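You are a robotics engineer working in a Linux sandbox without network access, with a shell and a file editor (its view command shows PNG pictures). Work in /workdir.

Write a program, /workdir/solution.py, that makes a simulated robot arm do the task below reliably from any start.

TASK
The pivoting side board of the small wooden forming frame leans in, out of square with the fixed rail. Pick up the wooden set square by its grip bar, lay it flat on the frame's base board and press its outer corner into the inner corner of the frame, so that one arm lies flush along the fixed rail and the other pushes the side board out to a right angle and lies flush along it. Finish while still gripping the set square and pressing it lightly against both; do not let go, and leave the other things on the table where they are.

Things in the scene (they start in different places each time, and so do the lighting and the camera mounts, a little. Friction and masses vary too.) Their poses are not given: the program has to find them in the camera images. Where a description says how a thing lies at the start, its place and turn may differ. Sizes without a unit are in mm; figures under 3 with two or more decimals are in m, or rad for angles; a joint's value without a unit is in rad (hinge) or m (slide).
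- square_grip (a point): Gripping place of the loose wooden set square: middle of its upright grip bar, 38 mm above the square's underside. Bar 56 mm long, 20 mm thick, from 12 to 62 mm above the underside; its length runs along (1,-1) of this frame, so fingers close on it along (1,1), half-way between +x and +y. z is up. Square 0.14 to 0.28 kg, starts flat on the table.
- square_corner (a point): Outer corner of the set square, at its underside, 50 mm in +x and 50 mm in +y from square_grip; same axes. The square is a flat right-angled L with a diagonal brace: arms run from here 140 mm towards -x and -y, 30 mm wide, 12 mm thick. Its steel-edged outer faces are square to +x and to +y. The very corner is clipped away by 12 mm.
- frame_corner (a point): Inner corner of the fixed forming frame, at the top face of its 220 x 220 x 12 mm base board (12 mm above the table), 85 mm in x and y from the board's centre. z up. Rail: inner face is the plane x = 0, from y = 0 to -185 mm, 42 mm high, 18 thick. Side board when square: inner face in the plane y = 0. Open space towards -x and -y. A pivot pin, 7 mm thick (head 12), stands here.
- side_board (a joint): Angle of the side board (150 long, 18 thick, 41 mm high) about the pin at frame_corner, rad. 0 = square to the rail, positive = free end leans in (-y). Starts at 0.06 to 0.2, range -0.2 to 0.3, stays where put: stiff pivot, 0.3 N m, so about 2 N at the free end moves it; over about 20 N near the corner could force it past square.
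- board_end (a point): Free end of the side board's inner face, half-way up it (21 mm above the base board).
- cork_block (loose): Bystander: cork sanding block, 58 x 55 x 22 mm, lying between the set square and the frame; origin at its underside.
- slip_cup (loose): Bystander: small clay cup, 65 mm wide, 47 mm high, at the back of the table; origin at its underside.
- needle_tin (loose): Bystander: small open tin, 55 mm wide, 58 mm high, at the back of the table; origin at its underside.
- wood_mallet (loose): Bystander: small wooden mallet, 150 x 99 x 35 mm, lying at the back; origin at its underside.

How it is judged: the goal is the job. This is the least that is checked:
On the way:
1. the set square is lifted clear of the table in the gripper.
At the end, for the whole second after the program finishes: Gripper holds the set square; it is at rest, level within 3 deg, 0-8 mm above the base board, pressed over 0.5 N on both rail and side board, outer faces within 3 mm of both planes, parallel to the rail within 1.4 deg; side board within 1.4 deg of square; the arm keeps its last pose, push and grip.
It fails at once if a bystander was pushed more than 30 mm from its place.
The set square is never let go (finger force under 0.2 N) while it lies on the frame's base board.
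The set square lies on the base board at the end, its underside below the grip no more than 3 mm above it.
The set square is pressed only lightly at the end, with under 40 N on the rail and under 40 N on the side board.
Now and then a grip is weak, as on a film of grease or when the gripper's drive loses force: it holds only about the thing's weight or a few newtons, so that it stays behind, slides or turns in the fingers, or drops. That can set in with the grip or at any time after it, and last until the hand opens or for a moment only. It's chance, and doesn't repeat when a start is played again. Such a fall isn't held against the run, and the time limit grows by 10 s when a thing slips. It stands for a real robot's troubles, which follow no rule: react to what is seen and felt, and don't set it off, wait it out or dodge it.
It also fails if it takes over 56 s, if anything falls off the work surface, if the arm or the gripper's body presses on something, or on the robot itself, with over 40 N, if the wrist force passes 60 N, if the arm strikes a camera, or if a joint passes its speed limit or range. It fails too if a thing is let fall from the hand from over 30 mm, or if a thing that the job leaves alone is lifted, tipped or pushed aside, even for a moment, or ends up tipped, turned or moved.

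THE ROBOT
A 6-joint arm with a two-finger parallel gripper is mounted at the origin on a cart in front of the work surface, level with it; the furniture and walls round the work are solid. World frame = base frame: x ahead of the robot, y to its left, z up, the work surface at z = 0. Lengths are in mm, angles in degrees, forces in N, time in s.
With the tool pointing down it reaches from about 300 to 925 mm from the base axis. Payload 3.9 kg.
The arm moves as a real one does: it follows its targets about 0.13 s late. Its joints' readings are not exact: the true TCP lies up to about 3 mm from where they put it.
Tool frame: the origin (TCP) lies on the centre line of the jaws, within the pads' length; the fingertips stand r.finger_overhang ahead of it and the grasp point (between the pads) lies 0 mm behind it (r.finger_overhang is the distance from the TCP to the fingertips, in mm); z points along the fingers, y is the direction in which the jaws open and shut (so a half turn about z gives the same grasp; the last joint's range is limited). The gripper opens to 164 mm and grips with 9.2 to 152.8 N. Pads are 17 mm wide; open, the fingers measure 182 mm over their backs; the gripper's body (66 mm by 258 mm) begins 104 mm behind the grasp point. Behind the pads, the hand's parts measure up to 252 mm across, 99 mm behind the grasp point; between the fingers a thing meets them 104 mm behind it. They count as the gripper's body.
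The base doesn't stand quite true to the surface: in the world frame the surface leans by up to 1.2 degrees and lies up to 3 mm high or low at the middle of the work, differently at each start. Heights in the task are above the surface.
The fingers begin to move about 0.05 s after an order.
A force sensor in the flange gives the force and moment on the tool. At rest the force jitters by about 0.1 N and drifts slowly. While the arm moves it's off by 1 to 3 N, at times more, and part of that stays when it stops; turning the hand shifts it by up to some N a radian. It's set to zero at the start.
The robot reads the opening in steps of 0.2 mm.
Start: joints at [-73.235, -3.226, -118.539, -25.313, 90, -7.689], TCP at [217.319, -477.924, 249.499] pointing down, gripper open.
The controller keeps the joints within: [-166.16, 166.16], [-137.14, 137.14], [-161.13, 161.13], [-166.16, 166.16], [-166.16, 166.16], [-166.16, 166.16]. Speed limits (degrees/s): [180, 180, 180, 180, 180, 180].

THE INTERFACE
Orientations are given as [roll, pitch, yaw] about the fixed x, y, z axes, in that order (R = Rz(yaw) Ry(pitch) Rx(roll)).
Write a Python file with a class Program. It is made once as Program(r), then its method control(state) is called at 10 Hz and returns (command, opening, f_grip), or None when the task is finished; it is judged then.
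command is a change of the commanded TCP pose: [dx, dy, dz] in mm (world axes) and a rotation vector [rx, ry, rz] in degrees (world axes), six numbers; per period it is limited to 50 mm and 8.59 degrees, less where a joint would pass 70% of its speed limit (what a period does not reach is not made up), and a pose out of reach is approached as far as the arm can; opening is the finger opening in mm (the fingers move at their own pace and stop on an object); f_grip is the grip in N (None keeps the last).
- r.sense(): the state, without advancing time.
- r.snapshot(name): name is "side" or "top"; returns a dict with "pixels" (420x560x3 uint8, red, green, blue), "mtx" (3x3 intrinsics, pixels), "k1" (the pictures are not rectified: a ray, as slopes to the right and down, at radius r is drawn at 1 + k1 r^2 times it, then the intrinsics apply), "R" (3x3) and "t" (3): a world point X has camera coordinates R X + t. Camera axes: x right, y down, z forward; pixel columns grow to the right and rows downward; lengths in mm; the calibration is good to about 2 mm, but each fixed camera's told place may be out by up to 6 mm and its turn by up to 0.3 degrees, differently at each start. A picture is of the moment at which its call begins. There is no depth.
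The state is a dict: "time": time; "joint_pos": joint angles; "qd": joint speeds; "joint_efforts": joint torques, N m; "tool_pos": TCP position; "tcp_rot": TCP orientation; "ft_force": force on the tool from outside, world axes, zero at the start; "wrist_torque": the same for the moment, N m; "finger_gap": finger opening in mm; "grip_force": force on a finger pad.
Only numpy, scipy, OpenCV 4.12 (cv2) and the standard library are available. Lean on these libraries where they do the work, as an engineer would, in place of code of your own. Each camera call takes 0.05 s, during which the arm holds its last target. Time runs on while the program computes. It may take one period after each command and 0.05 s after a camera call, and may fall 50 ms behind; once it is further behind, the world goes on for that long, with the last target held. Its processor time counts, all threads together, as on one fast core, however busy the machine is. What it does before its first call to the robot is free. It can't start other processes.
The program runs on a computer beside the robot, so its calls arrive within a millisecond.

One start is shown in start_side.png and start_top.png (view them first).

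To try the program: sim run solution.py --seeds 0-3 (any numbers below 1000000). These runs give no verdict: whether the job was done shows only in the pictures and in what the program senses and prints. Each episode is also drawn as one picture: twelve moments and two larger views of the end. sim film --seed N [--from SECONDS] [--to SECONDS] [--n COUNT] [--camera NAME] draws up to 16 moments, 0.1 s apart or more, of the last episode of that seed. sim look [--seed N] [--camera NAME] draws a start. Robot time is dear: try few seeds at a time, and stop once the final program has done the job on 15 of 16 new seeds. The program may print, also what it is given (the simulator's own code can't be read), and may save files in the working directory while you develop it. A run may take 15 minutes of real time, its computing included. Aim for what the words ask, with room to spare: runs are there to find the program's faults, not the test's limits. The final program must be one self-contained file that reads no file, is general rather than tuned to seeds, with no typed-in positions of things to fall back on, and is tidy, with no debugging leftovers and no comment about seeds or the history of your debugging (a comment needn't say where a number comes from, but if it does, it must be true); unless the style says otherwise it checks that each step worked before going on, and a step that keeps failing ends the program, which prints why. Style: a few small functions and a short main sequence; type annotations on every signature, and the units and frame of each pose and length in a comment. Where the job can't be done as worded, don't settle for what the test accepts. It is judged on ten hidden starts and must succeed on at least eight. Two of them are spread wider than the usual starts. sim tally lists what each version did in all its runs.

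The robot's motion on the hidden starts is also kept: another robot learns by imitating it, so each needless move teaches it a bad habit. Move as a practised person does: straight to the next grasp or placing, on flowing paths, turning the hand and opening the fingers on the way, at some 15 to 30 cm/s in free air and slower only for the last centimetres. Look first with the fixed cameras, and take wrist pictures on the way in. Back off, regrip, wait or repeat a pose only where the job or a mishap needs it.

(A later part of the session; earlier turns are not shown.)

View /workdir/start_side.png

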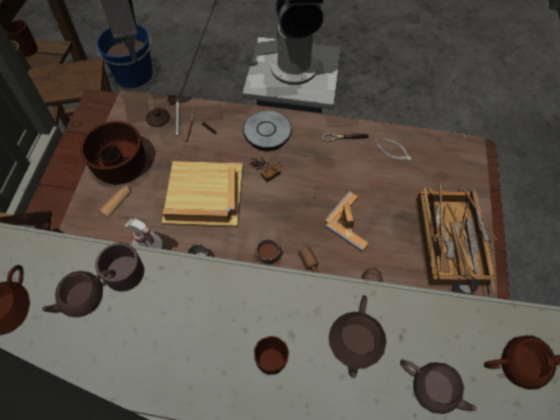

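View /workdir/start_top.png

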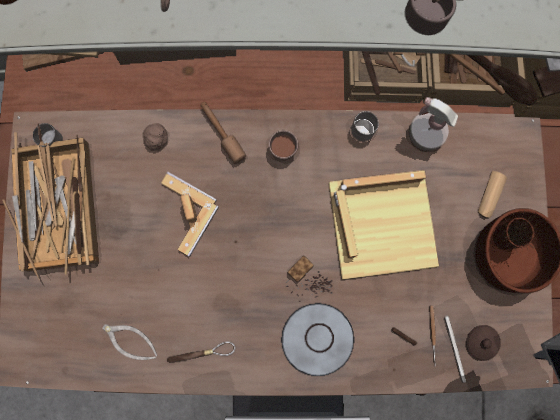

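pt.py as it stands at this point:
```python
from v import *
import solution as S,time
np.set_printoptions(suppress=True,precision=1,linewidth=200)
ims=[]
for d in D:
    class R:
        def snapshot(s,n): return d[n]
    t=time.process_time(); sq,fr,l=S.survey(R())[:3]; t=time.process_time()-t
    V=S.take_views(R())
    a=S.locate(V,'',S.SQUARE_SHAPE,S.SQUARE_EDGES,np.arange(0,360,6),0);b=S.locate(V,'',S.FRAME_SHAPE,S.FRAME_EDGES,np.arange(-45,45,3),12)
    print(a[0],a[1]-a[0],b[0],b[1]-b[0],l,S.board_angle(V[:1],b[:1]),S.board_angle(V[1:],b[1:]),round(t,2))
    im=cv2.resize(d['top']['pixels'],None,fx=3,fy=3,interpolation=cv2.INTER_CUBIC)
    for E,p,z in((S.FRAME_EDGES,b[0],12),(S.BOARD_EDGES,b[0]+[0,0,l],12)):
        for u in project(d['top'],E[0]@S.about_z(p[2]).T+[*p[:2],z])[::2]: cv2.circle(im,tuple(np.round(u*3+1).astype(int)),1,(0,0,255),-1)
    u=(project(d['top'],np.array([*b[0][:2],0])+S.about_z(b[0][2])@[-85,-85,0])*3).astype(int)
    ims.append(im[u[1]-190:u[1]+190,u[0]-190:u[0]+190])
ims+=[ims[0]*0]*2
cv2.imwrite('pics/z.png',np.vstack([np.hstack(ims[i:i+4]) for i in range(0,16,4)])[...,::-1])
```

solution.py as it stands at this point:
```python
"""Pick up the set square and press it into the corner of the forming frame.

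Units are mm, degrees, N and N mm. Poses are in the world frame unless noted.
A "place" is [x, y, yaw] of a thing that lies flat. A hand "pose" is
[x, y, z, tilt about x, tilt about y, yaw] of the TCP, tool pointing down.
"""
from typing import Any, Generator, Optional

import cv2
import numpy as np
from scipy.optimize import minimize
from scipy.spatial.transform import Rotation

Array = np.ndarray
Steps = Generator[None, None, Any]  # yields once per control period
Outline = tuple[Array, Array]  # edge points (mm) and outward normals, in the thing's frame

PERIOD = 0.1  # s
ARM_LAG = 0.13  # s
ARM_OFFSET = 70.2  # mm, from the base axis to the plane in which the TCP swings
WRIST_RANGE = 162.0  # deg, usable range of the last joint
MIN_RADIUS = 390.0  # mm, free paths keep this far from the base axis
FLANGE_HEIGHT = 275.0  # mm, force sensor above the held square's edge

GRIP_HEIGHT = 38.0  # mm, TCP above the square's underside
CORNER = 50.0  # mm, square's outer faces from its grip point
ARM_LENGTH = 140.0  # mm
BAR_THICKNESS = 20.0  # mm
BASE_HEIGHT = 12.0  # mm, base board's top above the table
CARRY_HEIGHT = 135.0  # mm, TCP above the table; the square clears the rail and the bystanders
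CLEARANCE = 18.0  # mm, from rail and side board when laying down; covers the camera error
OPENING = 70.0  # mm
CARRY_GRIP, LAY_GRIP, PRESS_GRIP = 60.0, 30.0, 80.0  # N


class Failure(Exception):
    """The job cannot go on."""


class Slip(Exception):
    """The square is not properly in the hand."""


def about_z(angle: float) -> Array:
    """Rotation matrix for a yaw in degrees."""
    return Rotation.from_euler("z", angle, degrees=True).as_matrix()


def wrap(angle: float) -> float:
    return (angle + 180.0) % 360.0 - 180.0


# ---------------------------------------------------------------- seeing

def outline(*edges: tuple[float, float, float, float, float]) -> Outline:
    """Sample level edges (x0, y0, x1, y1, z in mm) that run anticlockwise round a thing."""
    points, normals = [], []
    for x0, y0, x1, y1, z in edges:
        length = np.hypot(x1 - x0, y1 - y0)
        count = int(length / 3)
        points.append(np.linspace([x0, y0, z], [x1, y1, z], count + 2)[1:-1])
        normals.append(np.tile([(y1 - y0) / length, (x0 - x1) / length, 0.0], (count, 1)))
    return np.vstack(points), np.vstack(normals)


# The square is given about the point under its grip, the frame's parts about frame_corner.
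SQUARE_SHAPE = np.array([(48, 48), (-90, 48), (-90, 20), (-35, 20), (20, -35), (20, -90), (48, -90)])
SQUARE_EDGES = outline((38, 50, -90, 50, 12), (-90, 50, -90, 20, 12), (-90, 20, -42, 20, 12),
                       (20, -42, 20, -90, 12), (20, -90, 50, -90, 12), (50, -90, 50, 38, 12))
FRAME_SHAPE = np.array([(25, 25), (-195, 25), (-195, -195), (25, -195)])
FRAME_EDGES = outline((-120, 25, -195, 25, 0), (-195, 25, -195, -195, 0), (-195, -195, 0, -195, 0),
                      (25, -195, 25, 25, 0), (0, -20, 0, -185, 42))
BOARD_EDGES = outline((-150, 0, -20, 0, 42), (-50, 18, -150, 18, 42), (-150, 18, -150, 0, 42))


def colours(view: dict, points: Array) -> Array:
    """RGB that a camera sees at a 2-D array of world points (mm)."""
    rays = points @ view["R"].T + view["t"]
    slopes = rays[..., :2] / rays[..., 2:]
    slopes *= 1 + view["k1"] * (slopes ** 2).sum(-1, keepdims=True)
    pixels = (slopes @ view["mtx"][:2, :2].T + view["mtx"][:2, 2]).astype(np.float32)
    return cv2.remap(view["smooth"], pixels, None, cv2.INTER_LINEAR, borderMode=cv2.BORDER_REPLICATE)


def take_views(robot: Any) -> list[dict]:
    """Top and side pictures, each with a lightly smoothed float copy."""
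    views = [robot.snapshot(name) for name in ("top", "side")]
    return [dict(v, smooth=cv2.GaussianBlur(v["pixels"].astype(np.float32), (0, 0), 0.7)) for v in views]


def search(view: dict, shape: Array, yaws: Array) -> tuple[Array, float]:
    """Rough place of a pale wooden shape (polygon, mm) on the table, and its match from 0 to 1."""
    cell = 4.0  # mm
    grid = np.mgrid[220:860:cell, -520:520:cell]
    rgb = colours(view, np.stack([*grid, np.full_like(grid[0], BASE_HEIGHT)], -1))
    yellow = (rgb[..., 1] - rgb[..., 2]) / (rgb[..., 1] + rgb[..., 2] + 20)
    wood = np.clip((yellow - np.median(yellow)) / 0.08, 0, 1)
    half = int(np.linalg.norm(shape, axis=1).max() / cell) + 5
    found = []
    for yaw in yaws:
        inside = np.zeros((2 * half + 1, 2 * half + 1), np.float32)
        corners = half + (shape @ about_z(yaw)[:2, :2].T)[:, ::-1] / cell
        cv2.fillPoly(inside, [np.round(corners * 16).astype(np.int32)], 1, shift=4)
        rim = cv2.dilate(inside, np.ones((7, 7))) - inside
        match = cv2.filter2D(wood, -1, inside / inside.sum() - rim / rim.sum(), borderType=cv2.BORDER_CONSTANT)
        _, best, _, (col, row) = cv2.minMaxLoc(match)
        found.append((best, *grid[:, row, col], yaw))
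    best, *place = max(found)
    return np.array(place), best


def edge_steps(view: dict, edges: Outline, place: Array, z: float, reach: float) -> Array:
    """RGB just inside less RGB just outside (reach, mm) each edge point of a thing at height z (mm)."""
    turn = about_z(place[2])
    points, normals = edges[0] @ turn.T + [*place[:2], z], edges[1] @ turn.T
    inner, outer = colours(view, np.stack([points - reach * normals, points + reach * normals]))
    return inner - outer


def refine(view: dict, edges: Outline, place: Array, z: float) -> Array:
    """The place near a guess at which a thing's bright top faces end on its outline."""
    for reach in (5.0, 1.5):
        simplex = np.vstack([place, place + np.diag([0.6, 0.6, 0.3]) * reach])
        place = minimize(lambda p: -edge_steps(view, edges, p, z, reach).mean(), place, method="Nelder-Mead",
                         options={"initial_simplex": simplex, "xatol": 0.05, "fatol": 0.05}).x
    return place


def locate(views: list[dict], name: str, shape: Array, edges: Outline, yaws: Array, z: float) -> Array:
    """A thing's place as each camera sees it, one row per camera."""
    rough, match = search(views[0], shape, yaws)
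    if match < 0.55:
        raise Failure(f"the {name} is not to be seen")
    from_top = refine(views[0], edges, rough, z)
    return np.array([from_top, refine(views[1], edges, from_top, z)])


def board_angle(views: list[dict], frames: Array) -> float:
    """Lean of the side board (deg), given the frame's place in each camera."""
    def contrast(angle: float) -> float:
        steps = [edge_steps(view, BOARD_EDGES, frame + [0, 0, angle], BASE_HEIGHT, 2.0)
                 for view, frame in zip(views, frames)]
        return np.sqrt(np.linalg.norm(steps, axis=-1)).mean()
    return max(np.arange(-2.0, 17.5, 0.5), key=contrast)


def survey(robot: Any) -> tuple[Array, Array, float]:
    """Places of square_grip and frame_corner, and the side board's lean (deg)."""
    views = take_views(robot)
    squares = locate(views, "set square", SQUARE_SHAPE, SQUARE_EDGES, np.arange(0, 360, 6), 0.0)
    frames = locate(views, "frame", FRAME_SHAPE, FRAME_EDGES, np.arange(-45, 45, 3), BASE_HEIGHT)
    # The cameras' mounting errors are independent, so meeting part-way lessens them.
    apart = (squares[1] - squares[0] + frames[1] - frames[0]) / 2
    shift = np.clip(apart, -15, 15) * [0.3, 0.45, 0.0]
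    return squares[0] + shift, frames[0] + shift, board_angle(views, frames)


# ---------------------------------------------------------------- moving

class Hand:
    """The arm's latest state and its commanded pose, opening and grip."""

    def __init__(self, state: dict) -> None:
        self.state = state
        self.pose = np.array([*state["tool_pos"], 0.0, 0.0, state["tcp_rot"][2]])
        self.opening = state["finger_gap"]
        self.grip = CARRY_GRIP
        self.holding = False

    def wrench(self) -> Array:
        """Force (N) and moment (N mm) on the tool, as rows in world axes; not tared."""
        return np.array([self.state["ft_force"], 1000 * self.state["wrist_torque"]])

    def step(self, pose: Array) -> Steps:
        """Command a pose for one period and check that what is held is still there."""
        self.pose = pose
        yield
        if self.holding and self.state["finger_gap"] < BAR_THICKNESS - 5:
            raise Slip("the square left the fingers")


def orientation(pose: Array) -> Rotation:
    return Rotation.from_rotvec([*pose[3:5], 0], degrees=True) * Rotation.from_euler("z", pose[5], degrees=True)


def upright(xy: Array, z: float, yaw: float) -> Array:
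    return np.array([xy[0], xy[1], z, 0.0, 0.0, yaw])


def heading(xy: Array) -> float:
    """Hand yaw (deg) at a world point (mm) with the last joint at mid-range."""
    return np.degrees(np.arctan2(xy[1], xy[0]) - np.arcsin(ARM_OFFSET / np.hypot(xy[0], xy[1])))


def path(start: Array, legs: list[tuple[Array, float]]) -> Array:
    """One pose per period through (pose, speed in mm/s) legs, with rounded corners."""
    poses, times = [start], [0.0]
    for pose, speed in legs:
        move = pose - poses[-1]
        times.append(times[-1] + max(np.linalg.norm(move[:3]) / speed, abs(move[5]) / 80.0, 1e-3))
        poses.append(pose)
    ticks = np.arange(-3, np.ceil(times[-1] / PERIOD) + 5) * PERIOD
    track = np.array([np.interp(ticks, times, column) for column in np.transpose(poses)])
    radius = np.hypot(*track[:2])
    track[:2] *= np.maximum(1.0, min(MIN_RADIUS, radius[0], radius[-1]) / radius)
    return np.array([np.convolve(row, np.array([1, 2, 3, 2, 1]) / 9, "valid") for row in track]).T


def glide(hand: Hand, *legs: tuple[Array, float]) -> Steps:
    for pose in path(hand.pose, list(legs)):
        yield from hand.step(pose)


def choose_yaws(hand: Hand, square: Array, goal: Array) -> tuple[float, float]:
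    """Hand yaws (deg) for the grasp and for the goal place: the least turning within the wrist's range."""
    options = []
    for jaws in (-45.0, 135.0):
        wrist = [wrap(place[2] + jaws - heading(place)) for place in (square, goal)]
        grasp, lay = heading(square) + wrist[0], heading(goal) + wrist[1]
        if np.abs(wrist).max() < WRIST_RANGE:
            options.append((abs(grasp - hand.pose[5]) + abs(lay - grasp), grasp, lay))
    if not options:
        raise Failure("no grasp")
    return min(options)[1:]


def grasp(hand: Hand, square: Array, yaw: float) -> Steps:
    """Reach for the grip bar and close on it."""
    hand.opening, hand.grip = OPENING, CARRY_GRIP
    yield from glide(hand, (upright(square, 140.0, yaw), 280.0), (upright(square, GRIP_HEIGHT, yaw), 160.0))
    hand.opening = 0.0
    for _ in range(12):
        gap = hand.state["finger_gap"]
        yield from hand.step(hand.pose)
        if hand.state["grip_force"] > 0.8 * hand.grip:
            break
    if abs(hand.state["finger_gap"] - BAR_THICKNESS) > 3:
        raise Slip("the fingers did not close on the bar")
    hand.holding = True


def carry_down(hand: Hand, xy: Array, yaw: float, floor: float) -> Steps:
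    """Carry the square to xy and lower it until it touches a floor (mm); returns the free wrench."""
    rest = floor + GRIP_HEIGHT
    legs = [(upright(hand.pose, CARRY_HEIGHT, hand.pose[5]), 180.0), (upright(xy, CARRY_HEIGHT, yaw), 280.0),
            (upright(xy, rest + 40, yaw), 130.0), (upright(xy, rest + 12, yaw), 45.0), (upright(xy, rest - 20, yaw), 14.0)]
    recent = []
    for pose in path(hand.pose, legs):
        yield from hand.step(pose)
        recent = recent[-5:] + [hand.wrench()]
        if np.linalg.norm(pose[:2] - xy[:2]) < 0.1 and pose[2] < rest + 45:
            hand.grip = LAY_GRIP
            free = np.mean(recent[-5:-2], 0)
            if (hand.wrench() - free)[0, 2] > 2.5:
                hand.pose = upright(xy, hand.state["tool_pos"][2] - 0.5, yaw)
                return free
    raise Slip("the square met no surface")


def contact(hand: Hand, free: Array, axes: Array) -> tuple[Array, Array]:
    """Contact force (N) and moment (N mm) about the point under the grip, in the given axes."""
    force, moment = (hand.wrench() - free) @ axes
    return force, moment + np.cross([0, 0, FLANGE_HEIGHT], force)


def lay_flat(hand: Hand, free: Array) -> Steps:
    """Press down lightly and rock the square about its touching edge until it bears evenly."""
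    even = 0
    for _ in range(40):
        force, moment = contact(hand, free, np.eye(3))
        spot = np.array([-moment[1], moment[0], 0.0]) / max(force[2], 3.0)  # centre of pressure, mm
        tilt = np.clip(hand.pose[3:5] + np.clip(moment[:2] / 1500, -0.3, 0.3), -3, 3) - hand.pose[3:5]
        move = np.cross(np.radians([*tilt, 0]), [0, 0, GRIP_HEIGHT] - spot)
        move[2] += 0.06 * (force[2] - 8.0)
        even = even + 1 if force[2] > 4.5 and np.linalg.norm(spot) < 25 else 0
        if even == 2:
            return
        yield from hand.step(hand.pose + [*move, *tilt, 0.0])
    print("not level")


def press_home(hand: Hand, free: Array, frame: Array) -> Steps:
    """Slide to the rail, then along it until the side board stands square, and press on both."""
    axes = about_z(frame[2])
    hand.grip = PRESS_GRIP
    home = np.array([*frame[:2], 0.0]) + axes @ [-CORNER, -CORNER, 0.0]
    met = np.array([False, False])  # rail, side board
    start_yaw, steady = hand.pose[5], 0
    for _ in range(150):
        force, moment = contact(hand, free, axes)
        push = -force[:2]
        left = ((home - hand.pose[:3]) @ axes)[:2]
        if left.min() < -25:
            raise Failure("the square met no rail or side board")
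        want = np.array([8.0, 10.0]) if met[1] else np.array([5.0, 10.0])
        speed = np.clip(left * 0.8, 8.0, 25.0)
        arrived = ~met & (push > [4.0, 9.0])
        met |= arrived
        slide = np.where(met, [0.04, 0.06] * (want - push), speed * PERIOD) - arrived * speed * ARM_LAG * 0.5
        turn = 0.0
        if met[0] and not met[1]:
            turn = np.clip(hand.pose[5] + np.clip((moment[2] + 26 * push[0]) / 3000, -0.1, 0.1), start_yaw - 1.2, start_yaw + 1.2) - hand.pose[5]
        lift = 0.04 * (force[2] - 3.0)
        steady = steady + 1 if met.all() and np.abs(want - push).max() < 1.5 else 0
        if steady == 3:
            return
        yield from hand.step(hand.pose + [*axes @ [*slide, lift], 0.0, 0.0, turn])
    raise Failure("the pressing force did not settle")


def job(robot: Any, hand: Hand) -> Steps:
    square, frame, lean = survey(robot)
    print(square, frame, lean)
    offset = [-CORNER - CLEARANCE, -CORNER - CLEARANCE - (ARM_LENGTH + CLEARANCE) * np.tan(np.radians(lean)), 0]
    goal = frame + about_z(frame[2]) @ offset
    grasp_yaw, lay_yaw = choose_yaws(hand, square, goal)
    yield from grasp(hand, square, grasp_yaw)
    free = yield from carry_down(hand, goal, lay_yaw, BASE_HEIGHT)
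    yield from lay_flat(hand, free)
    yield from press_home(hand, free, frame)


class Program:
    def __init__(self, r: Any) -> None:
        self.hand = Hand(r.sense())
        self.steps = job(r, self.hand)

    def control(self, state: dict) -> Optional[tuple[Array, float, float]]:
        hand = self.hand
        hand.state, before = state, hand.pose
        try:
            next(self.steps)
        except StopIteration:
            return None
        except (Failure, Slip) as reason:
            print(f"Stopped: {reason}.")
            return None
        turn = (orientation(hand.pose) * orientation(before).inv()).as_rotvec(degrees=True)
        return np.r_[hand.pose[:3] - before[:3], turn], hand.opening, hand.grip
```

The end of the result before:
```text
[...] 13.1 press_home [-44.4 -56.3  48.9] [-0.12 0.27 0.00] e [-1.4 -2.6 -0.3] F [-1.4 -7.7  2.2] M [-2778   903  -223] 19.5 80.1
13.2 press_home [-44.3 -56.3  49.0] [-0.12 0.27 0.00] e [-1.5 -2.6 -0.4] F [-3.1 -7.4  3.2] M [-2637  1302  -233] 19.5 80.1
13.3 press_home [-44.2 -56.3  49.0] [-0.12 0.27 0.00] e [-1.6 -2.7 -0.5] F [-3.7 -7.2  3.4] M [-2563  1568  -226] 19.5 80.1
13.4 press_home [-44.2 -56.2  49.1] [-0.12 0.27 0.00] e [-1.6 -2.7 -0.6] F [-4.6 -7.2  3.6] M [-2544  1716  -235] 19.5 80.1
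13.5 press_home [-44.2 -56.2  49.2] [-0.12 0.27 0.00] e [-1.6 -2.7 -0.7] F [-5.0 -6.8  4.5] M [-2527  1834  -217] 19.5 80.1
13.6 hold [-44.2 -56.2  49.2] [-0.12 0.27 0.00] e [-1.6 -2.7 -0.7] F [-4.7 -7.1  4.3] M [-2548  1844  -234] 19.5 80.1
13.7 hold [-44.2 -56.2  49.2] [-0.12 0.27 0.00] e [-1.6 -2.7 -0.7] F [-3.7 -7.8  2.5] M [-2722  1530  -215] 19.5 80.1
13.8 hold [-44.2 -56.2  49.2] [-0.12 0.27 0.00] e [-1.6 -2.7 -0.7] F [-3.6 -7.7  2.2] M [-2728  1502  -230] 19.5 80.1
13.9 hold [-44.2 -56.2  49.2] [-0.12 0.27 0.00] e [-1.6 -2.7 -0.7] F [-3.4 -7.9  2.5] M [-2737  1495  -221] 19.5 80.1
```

```bash
cd /workdir; python3 an.py t 5028 7.4 12; python3 an.py t 1521 8 13.2
```

```text
7.4 carry_down [-70.8 -96.2  63.6] [0.00 0.00 -180.00] e [ 0.3 -0.2  9.1] F [  1.8 -16.4  -2.2] M [-532  -54  163] 19.7 30.0
7.5 carry_down [-70.8 -96.2  61.1] [0.00 0.00 -180.00] e [ 0.2 -0.1  7.3] F [  2.0 -16.1  -2.3] M [-526  -40  147] 19.7 30.0
7.6 carry_down [-70.8 -96.2  59.3] [0.00 0.00 -180.00] e [ 0.1 -0.1  5.4] F [  1.9 -16.1  -3.0] M [-521  -59  148] 19.7 30.0
7.7 carry_down [-70.8 -96.2  57.9] [0.00 0.00 -180.00] e [ 0.1 -0.1  4.1] F [  1.7 -16.1  -2.9] M [-513  -32  142] 19.7 30.0
7.8 carry_down [-70.8 -96.2  56.5] [0.00 0.00 -180.00] e [ 0.1 -0.1  3.5] F [  2.0 -15.6  -2.5] M [-491  -21  143] 19.7 30.0
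7.9 carry_down [-70.8 -96.2  55.1] [0.00 0.00 -180.00] e [ 0.2 -0.1  3.3] F [  1.8 -16.0  -2.3] M [-535  -39  149] 19.7 30.0
8.0 lay_flat [-70.9 -96.3  56.7] [0.12 -0.19 -180.00] e [0.7 0.2 0.8] F [  0.2 -17.5   3.5] M [-692  182  154] 19.7 30.0
8.1 lay_flat [-71.0 -96.3  56.5] [0.14 -0.27 -180.00] e [0.7 0.3 0.1] F [  2.1 -16.2   2.8] M [-537 -214  148] 19.7 30.0
8.2 lay_flat [-71.0 -96.4  56.2] [0.25 -0.35 -180.00] e [0.5 0.4 0.3] F [  3.7 -16.1   2.3] M [-356 -601  104] 19.7 30.0
8.3 lay_flat [-71.0 -96.5  56.0] [0.35 -0.40 -180.00] e [0.3 0.5 0.5] F [  3.9 -16.2   2.6] M [-420 -615  107] 19.7 30.0
8.4 lay_flat [-71.1 -96.5  55.8] [0.46 -0.47 -180.00] e [0.1 0.6 0.7] F [  3.4 -16.1   2.7] M [-381 -535  115] 19.7 30.0
8.5 lay_flat [-71.0 -96.5  55.6] [0.46 -0.43 -180.00] e [-0.1  0.6  0.9] F [  3.4 -15.0   2.2] M [-269 -387  137] 19.7 30.0
8.6 press_home [-69.6 -94.0  55.7] [0.46 -0.43 -180.00] e [-1.5 -2.0  0.7] F [  2.5 -15.0   3.1] M [-187 -173  152] 19.7 30.0
8.7 press_home [-68.3 -91.5  56.0] [0.46 -0.43 -180.00] e [-2.8 -4.6  0.1] F [  0.9 -16.4   6.2] M [-618  211  141] 19.7 59.0
8.8 press_home [-67.0 -89.0  56.2] [0.46 -0.43 -180.00] e [-3.4 -6.4 -0.7] F [ -0.1 -19.1   5.3] M [-1213   499   157] 19.7 59.0
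8.9 press_home [-65.9 -86.5  56.2] [0.46 -0.43 -180.00] e [-3.2 -6.8 -0.7] F [  0.7 -18.4   1.3] M [-939  136  153] 19.7 59.0
9.0 press_home [-64.8 -84.0  56.1] [0.46 -0.43 -180.00] e [-3.0 -6.6 -0.7] F [  1.2 -17.6  -1.3] M [-676  -16  136] 19.7 59.0
9.1 press_home [-63.9 -81.5  56.0] [0.46 -0.43 -180.00] e [-2.7 -6.3 -0.4] F [  1.2 -16.7  -3.1] M [-581  -27  153] 19.7 59.0
9.2 press_home [-63.0 -79.0  55.9] [0.46 -0.43 -180.00] e [-2.5 -6.0 -0.2] F [  1.8 -17.0  -2.9] M [-579  -29  155] 19.7 59.0
9.3 press_home [-62.2 -76.6  55.8] [0.46 -0.43 -180.00] e [-2.1 -5.7  0.1] F [  1.8 -16.8  -2.9] M [-560  -20  149] 19.7 59.0
9.4 press_home [-61.4 -74.4  55.7] [0.46 -0.43 -180.00] e [-1.9 -5.7  0.0] F [  0.8 -19.8  -1.2] M [-1331   191   387] 19.7 59.0
9.5 press_home [-60.6 -72.4  55.6] [0.46 -0.43 -180.00] e [-1.8 -5.3  0.1] F [  0.9 -19.4  -1.8] M [-1302   181   393] 19.7 59.0
9.6 press_home [-59.8 -70.5  55.6] [0.46 -0.43 -180.00] e [-1.7 -4.9  0.2] F [  1.1 -19.7  -0.8] M [-1298   212   390] 19.7 59.0
9.7 press_home [-59.0 -68.8  55.5] [0.46 -0.43 -180.00] e [-1.6 -4.4  0.2] F [  1.0 -19.9  -0.9] M [-1303   219   398] 19.7 59.0
9.8 press_home [-58.2 -67.2  55.5] [0.46 -0.43 -180.00] e [-1.6 -4.1  0.3] F [  1.1 -19.4  -0.8] M [-1288   158   381] 19.7 59.0
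9.9 press_home [-57.4 -65.7  55.5] [0.46 -0.43 -180.00] e [-1.5 -3.7  0.3] F [  0.6 -19.7   0.1] M [-1370   208   392] 19.7 59.0
10.0 press_home [-56.6 -64.4  55.5] [0.46 -0.43 -180.00] e [-1.5 -3.4  0.3] F [  0.6 -20.4   0.7] M [-1492   276   390] 19.7 59.0
10.1 press_home [-55.8 -63.1  55.6] [0.46 -0.43 -180.00] e [-1.5 -3.2  0.2] F [  0.5 -20.1   1.9] M [-1506   313   367] 19.7 59.0
10.2 press_home [-55.0 -62.0  55.6] [0.46 -0.43 -180.00] e [-1.5 -2.9  0.2] F [  0.3 -20.5   1.6] M [-1574   349   382] 19.7 59.0
10.3 press_home [-54.2 -60.9  55.7] [0.46 -0.43 -180.00] e [-1.5 -2.7  0.1] F [  0.6 -20.7   2.1] M [-1577   331   381] 19.7 59.0
10.4 press_home [-53.4 -60.0  55.8] [0.46 -0.43 -180.00] e [-1.6 -2.4  0.1] F [  0.1 -20.2   1.9] M [-1561   365   381] 19.7 59.0
10.5 press_home [-52.6 -59.1  55.8] [0.46 -0.43 -180.00] e [-1.7 -2.2 -0.0] F [  0.2 -19.9   1.7] M [-1508   356   381] 19.7 59.0
10.6 press_home [-51.8 -58.3  55.9] [0.46 -0.43 -180.00] e [-1.8 -2.1 -0.1] F [  0.5 -19.9   1.6] M [-1466   338   398] 19.7 59.0
10.7 press_home [-51.0 -57.5  56.0] [0.46 -0.43 -180.00] e [-1.9 -1.9 -0.2] F [ -1.4 -20.7   3.2] M [-1682   889   256] 19.7 59.0
10.8 press_home [-51.5 -56.7  56.2] [0.46 -0.43 -179.96] e [-0.7 -1.9 -0.3] F [ -3.7 -21.5   4.0] M [-1832  1312   127] 19.7 59.0
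10.9 press_home [-51.6 -55.9  56.4] [0.46 -0.43 -179.89] e [-0.5 -2.1 -0.8] F [ -5.8 -23.5   5.3] M [-2405  1926   135] 19.7 59.0
11.0 press_home [-51.5 -55.1  56.3] [0.46 -0.43 -179.88] e [-0.6 -2.1 -0.6] F [ -0.7 -19.9  -2.0] M [-1502   662   117] 19.7 59.0
11.1 press_home [-51.5 -54.3  56.2] [0.46 -0.43 -179.87] e [-0.7 -2.0 -0.4] F [ -0.9 -20.3  -2.6] M [-1485   658   105] 19.7 59.0
11.2 press_home [-51.4 -53.5  56.1] [0.46 -0.43 -179.86] e [-0.7 -2.0 -0.3] F [ -2.5 -20.2  -2.3] M [-1564  1078    66] 19.7 59.0
11.3 press_home [-51.5 -52.7  56.1] [0.46 -0.43 -179.84] e [-0.6 -2.0 -0.4] F [ -4.8 -21.9   0.4] M [-1882  1618    38] 19.7 59.0
11.4 press_home [-51.6 -51.9  56.2] [0.46 -0.43 -179.80] e [-0.5 -2.0 -0.5] F [ -5.6 -22.5   1.8] M [-2031  1814    61] 19.7 59.0
11.5 press_home [-51.8 -52.4  56.3] [0.46 -0.43 -179.80] e [-0.4 -0.9 -0.7] F [ -7.7 -27.0   4.6] M [-3303  2393    73] 19.7 59.0
11.6 press_home [-51.8 -52.5  56.5] [0.46 -0.43 -179.80] e [-0.5 -0.8 -1.0] F [ -6.6 -27.2   3.5] M [-3342  2119    55] 19.7 59.0
11.7 press_home [-51.8 -52.6  56.6] [0.46 -0.43 -179.80] e [-0.5 -0.7 -1.1] F [ -6.5 -27.0   3.3] M [-3284  2098    67] 19.7 59.0
11.8 hold [-51.8 -52.6  56.6] [0.46 -0.43 -179.80] e [-0.5 -0.7 -1.1] F [ -5.6 -26.4   3.8] M [-3177  1946    59] 19.7 59.0
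11.9 hold [-51.8 -52.6  56.6] [0.46 -0.43 -179.80] e [-0.5 -0.7 -1.1] F [ -5.3 -26.3   3.5] M [-3105  1815    57] 19.7 59.0
12.0 hold [-51.8 -52.6  56.6] [0.46 -0.43 -179.80] e [-0.5 -0.7 -1.1] F [ -5.3 -26.1   3.8] M [-3071  1776    66] 19.7 59.0
8.1 carry_down [-67.0 -79.8  51.3] [0.00 0.00 0.00] e [ 0.1 -0.5  3.6] F [-0.6  0.1 -1.9] M [21  1 -6] 19.7 30.0
8.2 carry_down [-67.0 -79.8  49.9] [0.00 0.00 0.00] e [ 0.1 -0.4  3.6] F [-0.7 -0.6 -2.4] M [18 -2 -9] 19.7 30.0
8.3 carry_down [-67.0 -79.8  48.5] [0.00 0.00 0.00] e [ 0.1 -0.4  3.6] F [-0.9  0.2 -1.7] M [ 2 35  1] 19.7 30.0
8.4 lay_flat [-67.1 -80.0  51.0] [0.30 -0.13 0.00] e [ 0.9 -0.6  0.6] F [-4.6 -0.6  9.9] M [502 845 169] 19.7 30.1
8.5 lay_flat [-67.3 -80.2  51.1] [0.60 -0.35 0.00] e [ 1.5 -0.6  0.3] F [-5.4  0.1 11.3] M [588 937 171] 19.7 30.2
8.6 lay_flat [-67.3 -80.3  50.8] [0.70 -0.39 0.00] e [ 1.4 -0.4  0.7] F [-0.7  0.6  2.8] M [353 -59  32] 19.7 30.0
8.7 lay_flat [-67.3 -80.3  50.6] [0.74 -0.44 0.00] e [ 0.7 -0.4  0.7] F [0.4 0.1 2.2] M [ 112 -382  -64] 19.7 30.0
8.8 lay_flat [-67.3 -80.3  50.4] [0.74 -0.43 0.00] e [ 0.4 -0.4  0.7] F [0.7 0.3 2.5] M [ 123 -390  -60] 19.7 30.0
8.9 press_home [-65.9 -77.8  50.4] [0.74 -0.43 0.00] e [-1.2 -2.9  0.6] F [0.8 0.3 2.3] M [ 124 -359  -61] 19.7 30.0
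9.0 press_home [-64.5 -75.4  50.5] [0.74 -0.43 0.00] e [-2.6 -5.3  0.5] F [-0.3 -0.9  2.9] M [-152  -82  -50] 19.5 80.0
9.1 press_home [-63.3 -73.2  50.6] [0.74 -0.43 0.00] e [-3.4 -6.1  0.4] F [-1.8 -1.4  3.2] M [-201  210   29] 19.5 80.0
9.2 press_home [-62.1 -71.2  50.7] [0.74 -0.43 0.00] e [-3.3 -5.7  0.4] F [-1.7 -1.5  2.5] M [-147  223   31] 19.5 80.0
9.3 press_home [-61.1 -69.4  50.7] [0.74 -0.43 0.00] e [-2.9 -5.2  0.4] F [-1.9 -1.3  2.4] M [-130  208   37] 19.5 80.0
9.4 press_home [-60.1 -67.7  50.8] [0.74 -0.43 0.00] e [-2.5 -4.7  0.4] F [-1.8 -1.6  1.7] M [-133  198   13] 19.5 80.0
9.5 press_home [-59.2 -66.1  50.8] [0.74 -0.43 0.00] e [-2.2 -4.2  0.4] F [-1.5 -1.5  2.4] M [-135  193   28] 19.5 80.0
9.6 press_home [-58.4 -64.6  50.9] [0.74 -0.43 0.00] e [-1.9 -3.9  0.4] F [-1.8 -1.5  2.5] M [-131  193   46] 19.5 80.0
9.7 press_home [-57.6 -63.3  51.0] [0.74 -0.43 0.00] e [-1.9 -3.6  0.3] F [-1.5 -1.3  2.1] M [-127  184   31] 19.5 80.0
9.8 press_home [-56.8 -62.1  51.0] [0.74 -0.43 0.00] e [-1.8 -3.3  0.3] F [-1.4 -1.1  1.8] M [-135  186   23] 19.5 80.0
9.9 press_home [-56.0 -61.0  51.0] [0.74 -0.43 0.00] e [-1.8 -3.1  0.3] F [-1.4 -1.4  1.8] M [-115  183   20] 19.5 80.0
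10.0 press_home [-55.2 -59.9  51.1] [0.74 -0.43 0.00] e [-1.8 -2.8  0.3] F [-1.5 -1.1  1.1] M [-115  177   31] 19.5 80.0
10.1 press_home [-54.4 -59.0  51.1] [0.74 -0.43 0.00] e [-1.8 -2.6  0.3] F [-1.4 -0.8  1.1] M [-90 179  43] 19.5 80.0
10.2 press_home [-53.6 -58.1  51.1] [0.74 -0.43 0.00] e [-1.8 -2.4  0.3] F [-1.4 -0.9  1.0] M [-90 193  29] 19.5 80.0
10.3 press_home [-52.8 -57.3  51.1] [0.74 -0.43 0.00] e [-1.8 -2.2  0.4] F [-1.3 -1.5  0.9] M [-72 203  25] 19.5 80.0
10.4 press_home [-52.0 -56.5  51.1] [0.74 -0.43 0.00] e [-1.7 -2.2  0.5] F [-1.7 -0.7  0.5] M [-67 217  33] 19.5 80.0
10.5 press_home [-51.2 -55.7  51.1] [0.74 -0.43 0.00] e [-1.7 -2.2  0.4] F [-2.6 -0.9  1.2] M [-69 228  25] 19.5 80.0
10.6 press_home [-50.4 -54.9  51.1] [0.74 -0.43 0.00] e [-1.7 -2.2  0.4] F [-1.9 -0.5  0.7] M [-68 234  24] 19.5 80.0
10.7 press_home [-49.6 -54.1  51.1] [0.74 -0.43 0.00] e [-1.7 -2.3  0.5] F [-2.1 -3.1  0.9] M [-672  397  258] 19.5 80.0
10.8 press_home [-48.8 -53.3  51.1] [0.74 -0.43 0.00] e [-1.7 -2.5  0.5] F [-2.3 -2.8  1.0] M [-731  375  253] 19.5 80.0
10.9 press_home [-48.0 -52.5  51.1] [0.74 -0.43 0.00] e [-1.7 -2.4  0.5] F [-2.1 -3.2  1.3] M [-744  385  257] 19.5 80.0
11.0 press_home [-48.5 -51.7  51.2] [0.74 -0.43 0.06] e [-0.5 -2.6  0.3] F [-5.4 -3.7  4.3] M [-821 1260   48] 19.5 80.0
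11.1 press_home [-48.5 -50.9  51.4] [0.74 -0.43 0.06] e [-0.2 -3.0  0.2] F [-6.5 -5.1  4.7] M [-1088  1539  -157] 19.5 80.0
11.2 press_home [-48.6 -50.1  51.6] [0.74 -0.43 0.03] e [ 0.0 -3.3  0.0] F [-6.9 -5.3  6.7] M [-1233  1636  -254] 19.5 80.0
11.3 press_home [-48.7 -49.3  51.9] [0.74 -0.43 -0.02] e [ 0.2 -3.7 -0.2] F [-7.9 -5.9  6.1] M [-1297  1794  -319] 19.5 80.0
11.4 press_home [-48.7 -48.5  52.0] [0.74 -0.43 -0.08] e [ 0.3 -3.7 -0.2] F [-7.1 -5.8  3.7] M [-1234  1698  -343] 19.5 80.0
11.5 press_home [-48.7 -47.7  52.0] [0.74 -0.43 -0.13] e [ 0.2 -3.6 -0.2] F [-5.3 -4.6  1.3] M [-1082  1178  -288] 19.5 80.0
11.6 press_home [-48.7 -46.9  52.0] [0.74 -0.43 -0.17] e [ 0.1 -3.5 -0.1] F [-4.3 -4.1  0.4] M [-1012   939  -220] 19.5 80.0
11.7 press_home [-48.6 -46.1  51.9] [0.74 -0.43 -0.20] e [ 0.0 -3.3 -0.0] F [-3.5 -3.8  0.0] M [-991  783 -151] 19.5 80.0
11.8 press_home [-48.5 -45.3  51.9] [0.74 -0.43 -0.21] e [-0.2 -2.7 -0.1] F [-2.8 -3.6 -0.9] M [-909  576  -83] 19.5 80.0
11.9 press_home [-48.3 -44.5  51.8] [0.74 -0.43 -0.22] e [-0.4 -2.3  0.1] F [-1.4 -4.3 -2.0] M [-1355   306   -52] 19.5 80.0
12.0 press_home [-48.2 -43.7  51.7] [0.74 -0.43 -0.20] e [-0.5 -2.9  0.4] F [-2.6 -7.6 -1.7] M [-2148   701    -9] 19.5 80.0
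12.1 press_home [-48.1 -44.2  51.6] [0.74 -0.43 -0.20] e [-0.6 -2.3  0.5] F [-3.5 -9.3 -0.7] M [-2600   904   -34] 19.5 80.0
12.2 press_home [-47.9 -44.2  51.6] [0.74 -0.43 -0.20] e [-0.7 -2.3  0.6] F [ -3.9 -10.0  -0.3] M [-2814  1025   -75] 19.5 80.0
12.3 press_home [-47.7 -44.1  51.5] [0.74 -0.43 -0.20] e [-0.9 -2.2  0.6] F [-3.9 -9.8 -0.7] M [-2798  1032   -84] 19.5 80.0
12.4 press_home [-47.5 -44.1  51.4] [0.74 -0.43 -0.20] e [-1.0 -2.3  0.7] F [-4.0 -9.8 -0.5] M [-2796  1021   -68] 19.5 80.0
12.5 press_home [-47.3 -44.1  51.4] [0.74 -0.43 -0.20] e [-1.3 -2.3  0.7] F [-3.8 -9.9 -0.5] M [-2802  1020   -77] 19.5 80.0
12.6 press_home [-47.1 -44.1  51.3] [0.74 -0.43 -0.20] e [-1.4 -2.3  0.8] F [ -4.2 -10.0  -0.8] M [-2845  1039   -69] 19.5 80.0
12.7 press_home [-47.0 -44.1  51.3] [0.74 -0.43 -0.20] e [-1.5 -2.3  0.8] F [-5.4 -9.6  1.1] M [-2710  1348  -110] 19.5 80.0
12.8 press_home [-47.0 -44.1  51.4] [0.74 -0.43 -0.20] e [-1.4 -2.4  0.6] F [-8.0 -9.5  3.4] M [-2562  2029  -176] 19.5 80.0
12.9 press_home [-47.0 -44.0  51.6] [0.74 -0.43 -0.20] e [-1.4 -2.4  0.5] F [-9.8 -9.3  3.8] M [-2450  2462  -166] 19.5 80.0
13.0 hold [-47.0 -44.0  51.6] [0.74 -0.43 -0.20] e [-1.4 -2.4  0.5] F [-9.8 -9.1  3.8] M [-2478  2461  -165] 19.5 80.0
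13.1 hold [-47.0 -44.0  51.6] [0.74 -0.43 -0.20] e [-1.3 -2.4  0.5] F [-9.5 -9.4  4.1] M [-2518  2402  -172] 19.5 80.0
13.2 hold [-47.0 -44.0  51.6] [0.74 -0.43 -0.20] e [-1.3 -2.4  0.5] F [-9.7 -9.5  4.1] M [-2514  2401  -157] 19.5 80.0
```

```bash
cd /workdir; python3 - <<'E'
s=open('solution.py').read()
s=s.replace("CARRY_GRIP, LAY_GRIP, PRESS_GRIP = 60.0, 30.0, 80.0","CARRY_GRIP, LAY_GRIP, PRESS_GRIP = 50.0, 50.0, 50.0")
s=s.replace("[0.04, 0.06] *","[0.03, 0.06] *")
s=s.replace('''    for reach in (5.0, 1.5):
''','''    nearby = place + np.mgrid[-21:22:3, -15:16:3, 0:1].reshape(3, -1).T
    place = max(nearby, key=lambda p: edge_steps(view, edges, p, z, 2.5).mean())
    for reach in (3.0, 1.5):
''')
open('solution.py','w').write(s)
E
OMP_NUM_THREADS=1 python3 pt.py; cat solution.py wrap.txt > dev.py; sim run dev.py --seeds 20-31 | grep -v drawn; python3 an.py 12
```

View /workdir/pics/z.png

```text
[ 537.4 -136.   177.9] [-6.1  3.8  0.6] [636.3 293.3 -14. ] [-10.2   3.9   0.5] 10.5 10.5 10.5 0.25
[420.2 264.3 101.2] [ 3.7 -8.3  0.1] [632.8 -12.2  13. ] [ 4.6 -8.9 -0.1] 4.5 4.5 4.5 0.26
[628.7 140.7  18.4] [ 2.5  3.9 -0.3] [660.2 -61.1   2.4] [ 3.4  4.9 -0.2] 5.0 2.0 5.5 0.25
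[ 596.9 -127.1   35.1] [7.6 5.2 0.9] [626.6 286.  -11.7] [4.5 5.  0.9] 9.0 9.0 10.5 0.26
[ 553.7 -180.5  336.1] [ 3.2 -5.4  0.7] [606.7 334.3 -12.1] [ 1.2 -4.8  0.4] 7.5 8.0 6.5 0.25
[453.6 228.3 316.1] [-4.  -1.7  0.7] [612.3 -73.9  -6.2] [ 4.  -0.3  0.9] 12.5 12.5 12.5 0.25
[ 500.4 -257.1  126.4] [ 0.9 10.2 -0.1] [637.1 303.4  -3.4] [ 3.9  7.5 -0.1] 4.0 4.0 3.5 0.25
[492.6  88.3 257.9] [-4.7  0.4  0.4] [676.8 -92.6  -7.7] [-2.1  1.7  0.6] 8.5 8.5 8.5 0.26
[ 522.5 -192.1  129.1] [-4.4 -4.8  0. ] [606.4 276.    8.2] [-1.6 -4.3  0.1] 7.0 7.0 7.0 0.26
[633.  126.6 218. ] [-7.1  0.5  0.3] [668.6 -86.6   7.9] [-4.3  2.2  0.4] 7.0 7.0 5.5 0.27
[ 474.2 -244.7  352.5] [-1.7  3.   0.6] [585.1 218.8 -10.1] [-4.6  3.9  0.3] 10.5 10.5 12.5 0.26
[ 445.8 -188.9  232.2] [15.4 -1.7  0.2] [621.3 327.8 -13.4] [15.1 -1.3  0.3] 9.0 9.0 8.5 0.26
[583.9 282.3 234.4] [-4.6 -5.1  0.1] [712.8 -54.7  -9.3] [-3.4 -5.2  0.2] 10.5 10.5 10.0 0.26
[475.6 284.4 276.8] [-14.7  -1.8   0.3] [622.  -74.3  -6.7] [-11.3  -2.7   0.3] 12.0 12.0 11.5 0.26
seed 20: ran (18.82 s, 0.28 s of it while the program computed)
  peaks (forces smoothed over 0.04 s; joint_speed as a share of its limit): {'wrist_N': 15.29, 'joint_speed': 0.27}
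  printed:
    [510.92600266 159.76830415  65.03513513] [ 6.83571245e+02 -1.06368385e+02  6.62260722e-01] 6.0
    done at 14.7 3854_17121
seed 21: ran (16.52 s, 0.28 s of it while the program computed)
  peaks (forces smoothed over 0.04 s; joint_speed as a share of its limit): {'wrist_N': 14.13, 'joint_speed': 0.37}
  printed:
    [ 575.90056456 -255.14143563  228.95948311] [592.46219811 327.25302809 -11.76398107] 7.5
    done at 12.4 1051_17121
seed 22: ran (17.92 s, 0.28 s of it while the program computed)
  peaks (forces smoothed over 0.04 s; joint_speed as a share of its limit): {'wrist_N': 16.44, 'joint_speed': 0.29}
  printed:
    [509.63283438 122.68870011  83.95875697] [680.75663465 -62.27810897   4.20738209] 9.0
    done at 13.8 7992_17121
seed 23: ran (17.12 s, 0.28 s of it while the program computed)
  peaks (forces smoothed over 0.04 s; joint_speed as a share of its limit): {'wrist_N': 13.21, 'joint_speed': 0.56}
  printed:
    [ 637.77596887 -196.9510568   118.94444444] [664.30798531 224.37036566 -11.19063278] 6.5
    done at 13.0 6759_17121
seed 24: ran (18.54 s, 0.29 s of it while the program computed)
  peaks (forces smoothed over 0.04 s; joint_speed as a share of its limit): {'wrist_N': 12.32, 'joint_speed': 0.33}
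  printed:
    [547.75864551 160.5681977  108.33855275] [ 6.93286872e+02 -5.04954476e+01 -1.60398655e-02] 12.5
    done at 14.4 0119_17139
seed 25: ran (21.13 s, 0.28 s of it while the program computed)
  peaks (forces smoothed over 0.04 s; joint_speed as a share of its limit): {'wrist_N': 13.28, 'joint_speed': 0.36}
  printed:
    [ 544.86535627 -187.6303151   209.98728914] [596.56968665 373.73391667  -3.43920321] 5.5
    done at 17.0 5578_17139
seed 26: ran (17.84 s, 0.29 s of it while the program computed)
  peaks (forces smoothed over 0.04 s; joint_speed as a share of its limit): {'wrist_N': 42.2, 'joint_speed': 0.41}
  printed:
    [ 583.24428647 -127.44469863   66.81786047] [548.49741408 336.46787309   6.06086657] 5.5
    done at 13.7 4289_17141
seed 27: ran (24.32 s, 0.28 s of it while the program computed)
  peaks (forces smoothed over 0.04 s; joint_speed as a share of its limit): {'wrist_N': 16.18, 'joint_speed': 0.6}
  printed:
    [514.4876503  282.76256141 187.88830512] [ 662.19203771 -180.93648842   -4.77564231] 11.5
    done at 20.2 0595_17141
seed 28: ran (27.22 s, 0.28 s of it while the program computed)
  peaks (forces smoothed over 0.04 s; joint_speed as a share of its limit): {'wrist_N': 15.79, 'joint_speed': 0.43}
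  printed:
    [ 524.74973689 -111.7993585    45.08753062] [600.77025257 307.68883072 -12.99783304] 9.5
    Stopped: the pressing force did not settle.
    done at 23.1 2022_17158
seed 29: ran (29.23 s, 0.28 s of it while the program computed)
  peaks (forces smoothed over 0.04 s; joint_speed as a share of its limit): {'wrist_N': 21.96, 'joint_speed': 0.35}
  printed:
    [ 527.41717642 -217.58561016  196.21869998] [614.32468508 225.87474493  -6.21945748] 5.5
    Stopped: the pressing force did not settle.
    done at 25.1 4238_17160
seed 30: ran (16.32 s, 0.28 s of it while the program computed)
  peaks (forces smoothed over 0.04 s; joint_speed as a share of its limit): {'wrist_N': 13.46, 'joint_speed': 0.35}
  printed:
    [ 520.89350999 -271.34297295  246.50469714] [592.22021605 283.52351903   3.09568522] 8.5
    done at 12.2 5049_17161
seed 31: ran (17.43 s, 0.28 s of it while the program computed)
  peaks (forces smoothed over 0.04 s; joint_speed as a share of its limit): {'wrist_N': 17.92, 'joint_speed': 0.29}
  printed:
    [455.31800095 197.15861439  30.34505184] [ 635.47187979 -120.04225943   -0.79101095] 6.5
    done at 13.3 4514_17165
12 run
6759_17121 grasp@0.1 arry_down@3.8 lay_flat@8.4 ress_home@8.6 hold@13.0
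    F end [-7.3 -9.1  5.6] [-7.1 -8.7  5.9] peak [8.2 9.6 6.2] pos [-55.4 -42.5  45.1] tilt [0.1 0.0] dyaw 0.10 gap 19.7 grip 50
    board angle -0.1 (free fit 0.1)  square off [ 3.0 -1.1  0.4]
1051_17121 grasp@0.1 arry_down@3.5 lay_flat@8.3 ress_home@9.3 hold@12.4
    F end [-7.6 -9.7  5.8] [-7.1 -9.6  5.8] peak [ 9.0 10.9  6.9] pos [-53.1 -56.1  43.8] tilt [-0.3  0.8] dyaw 0.02 gap 19.7 grip 50
    board angle -0.1 (free fit -0.1)  square off [-0.9 -0.0  1.4]
7992_17121 grasp@0.1 arry_down@4.4 lay_flat@8.1 ress_home@8.9 hold@13.8
    F end [-8.6 -9.5  6.5] [-9.2 -9.7  6.7] peak [11.1 10.9 12.4] pos [-49.5 -44.9  51.4] tilt [-0.1 -0.1] dyaw 0.12 gap 19.7 grip 50
    board angle 0.9 (free fit -0.5)  square off [ 3.8 -1.7 -0.2]
3854_17121 grasp@0.1 arry_down@4.5 lay_flat@8.1 ress_home@9.3 hold@14.7
    F end [-8.7 -8.9  6.0] [-8.8 -9.2  5.6] peak [12.1  9.9 14.5] pos [-50.7 -38.8  56.3] tilt [ 0.6 -0.8] dyaw -0.31 gap 19.7 grip 50
    board angle -0.7 (free fit 0.5)  square off [-1.4  2.1 -0.2]
4289_17141 grasp@0.1 arry_down@3.8 lay_flat@8.1 ress_home@8.2 hold@13.7
    F end [-8.3 -9.0  3.5] [-8.2 -8.9  3.4] peak [24.8 14.0 32.5] pos [-48.9 -48.0  48.4] tilt [-0.1 -0.0] dyaw 0.00 gap 19.7 grip 50
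    board angle 0.8 (free fit 0.1)  square off [-1.2  0.1 -0.2]
5578_17139 grasp@0.1 arry_down@3.6 lay_flat@8.2 ress_home@8.8 hold@17.0
    F end [ -6.8 -10.2   4.5] [ -6.5 -10.3   4.3] peak [ 7.0 11.0 15.3] pos [-39.3 -50.5  48.3] tilt [0.1 1.5] dyaw 0.00 gap 19.7 grip 50
    board angle 0.7 (free fit -0.2)  square off [-0.4 -1.6 -0.2]
0119_17139 grasp@0.1 arry_down@4.6 lay_flat@8.9 ress_home@9.7 hold@14.4
    F end [ -6.9 -10.1   4.7] [ -7.0 -10.2   4.9] peak [ 8.0 10.9  7.2] pos [-44.7 -60.6  46.5] tilt [ 0.9 -1.0] dyaw 0.26 gap 19.7 grip 50
    board angle -0.2 (free fit -0.3)  square off [ 2.0  0.6 -0.2]
0595_17141 grasp@0.1 arry_down@4.9 lay_flat@10.0 ress_home@13.3 hold@20.2
    F end [-8.3 -9.9  2.5] [ -8.0 -10.1   2.4] peak [10.5 10.3 16.6] pos [-52.8 -49.9  45.7] tilt [ 1.6 -1.8] dyaw 0.11 gap 19.7 grip 50
    board angle 1.0 (free fit -1.3)  square off [ 0.9  1.4 -0.0]
5049_17161 grasp@0.1 arry_down@3.4 lay_flat@7.9 ress_home@8.5 hold@12.2
    F end [ -6.8 -11.3   6.1] [ -6.7 -11.5   6.9] peak [ 9.0 11.8 14.5] pos [-40.2 -47.7  46.2] tilt [-1.4 -1.0] dyaw -0.22 gap 19.7 grip 50
    board angle 0.4 (free fit 0.5)  square off [ 2.7 -2.2 -0.1]
2022_17158 grasp@0.1 arry_down@3.7 lay_flat@7.5 ress_home@8.1 hold@23.1
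    F end [-5.5 -9.6  4.2] [-5.4 -9.5  4.1] peak [ 5.9 11.8 17.1] pos [-49.6 -56.9  52.1] tilt [ 1.0 -0.2] dyaw 1.20 gap 19.7 grip 50
    board angle 0.9 (free fit 0.9)  square off [1.8 3.0 0.5]
4514_17165 grasp@0.1 arry_down@4.6 lay_flat@8.8 ress_home@9.5 hold@13.3
    F end [-9.2 -9.9  7.4] [ -9.3 -10.1   7.3] peak [10.8 11.4 15.1] pos [-53.6 -55.2  51.6] tilt [0.8 0.1] dyaw 0.15 gap 19.7 grip 50
    board angle -0.1 (free fit 1.0)  square off [ 0.1  1.0 -0.2]
4238_17160 grasp@0.1 arry_down@3.5 lay_flat@8.5 ress_home@10.1 hold@25.1
    F end [-2.9 -9.8  2.7] [-3.4 -9.6  2.9] peak [ 6.7 10.6 23.3] pos [-48.1 -51.1  43.5] tilt [-2.2  0.2] dyaw 0.85 gap 19.7 grip 50
    board angle -1.0 (free fit -1.0)  square off [ 2.2 -1.6  0.4]
```

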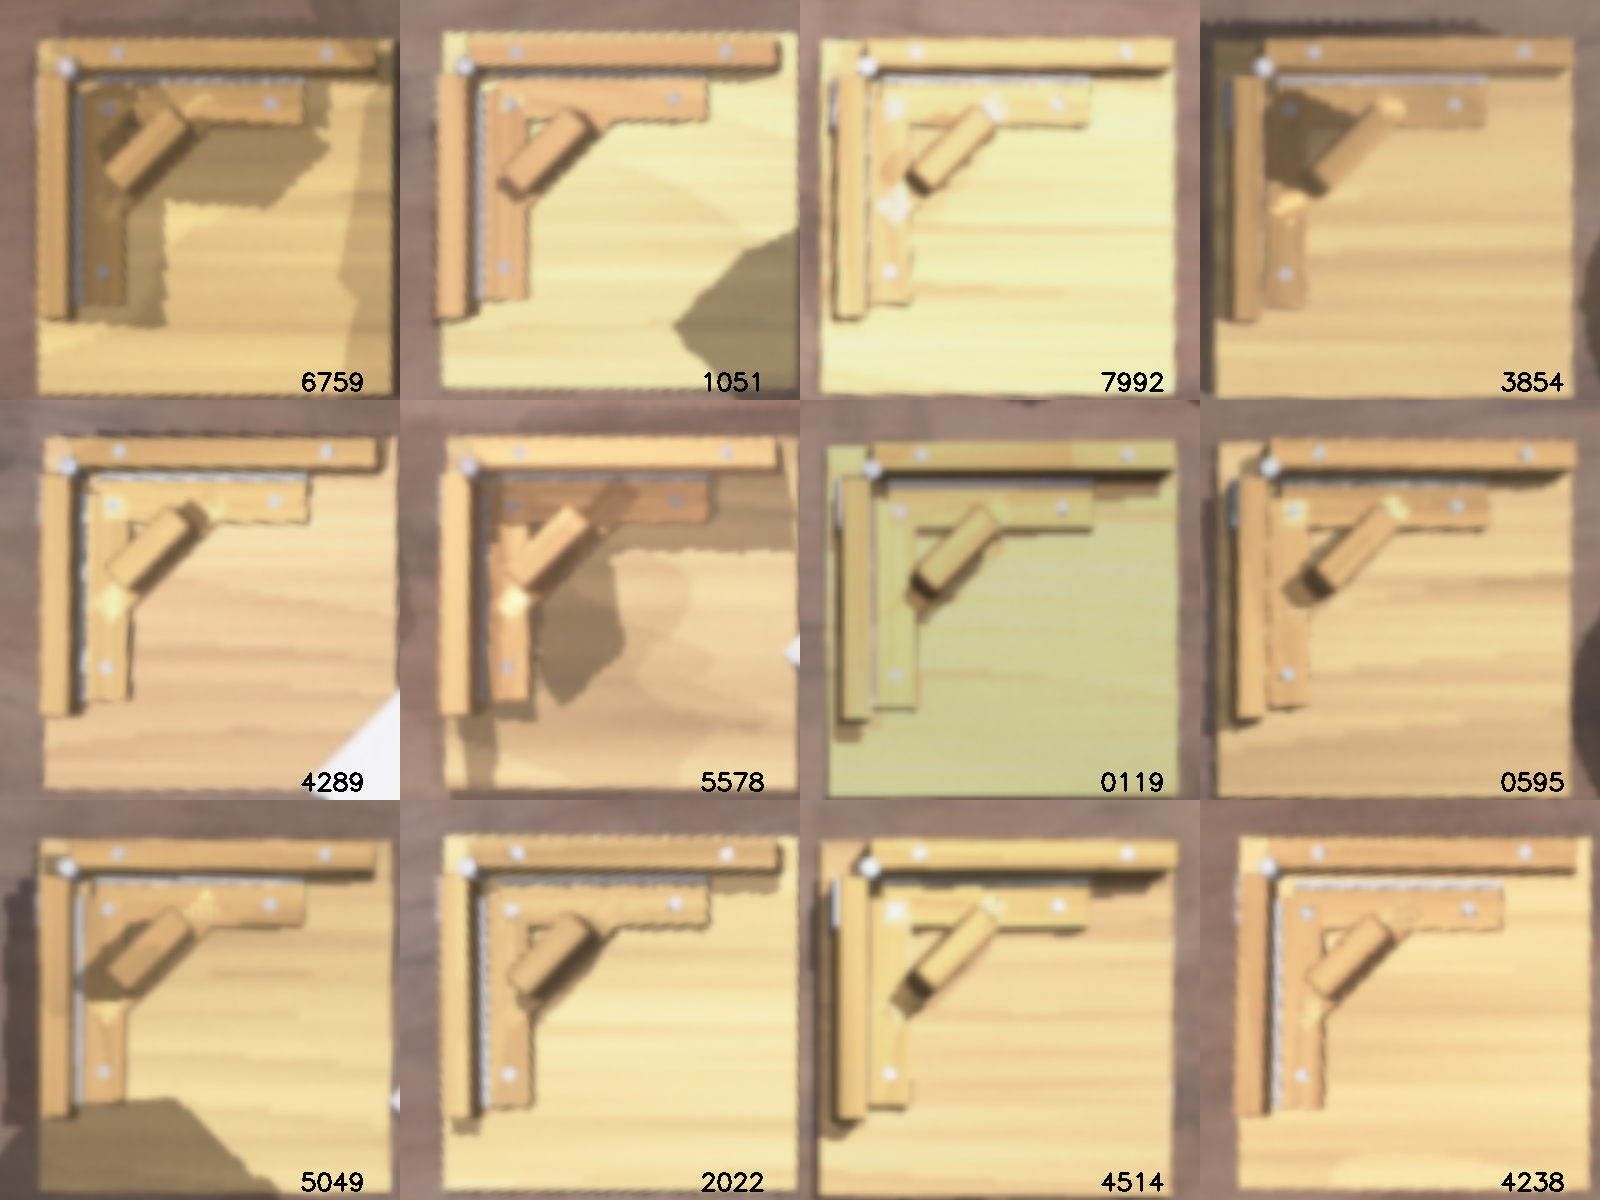

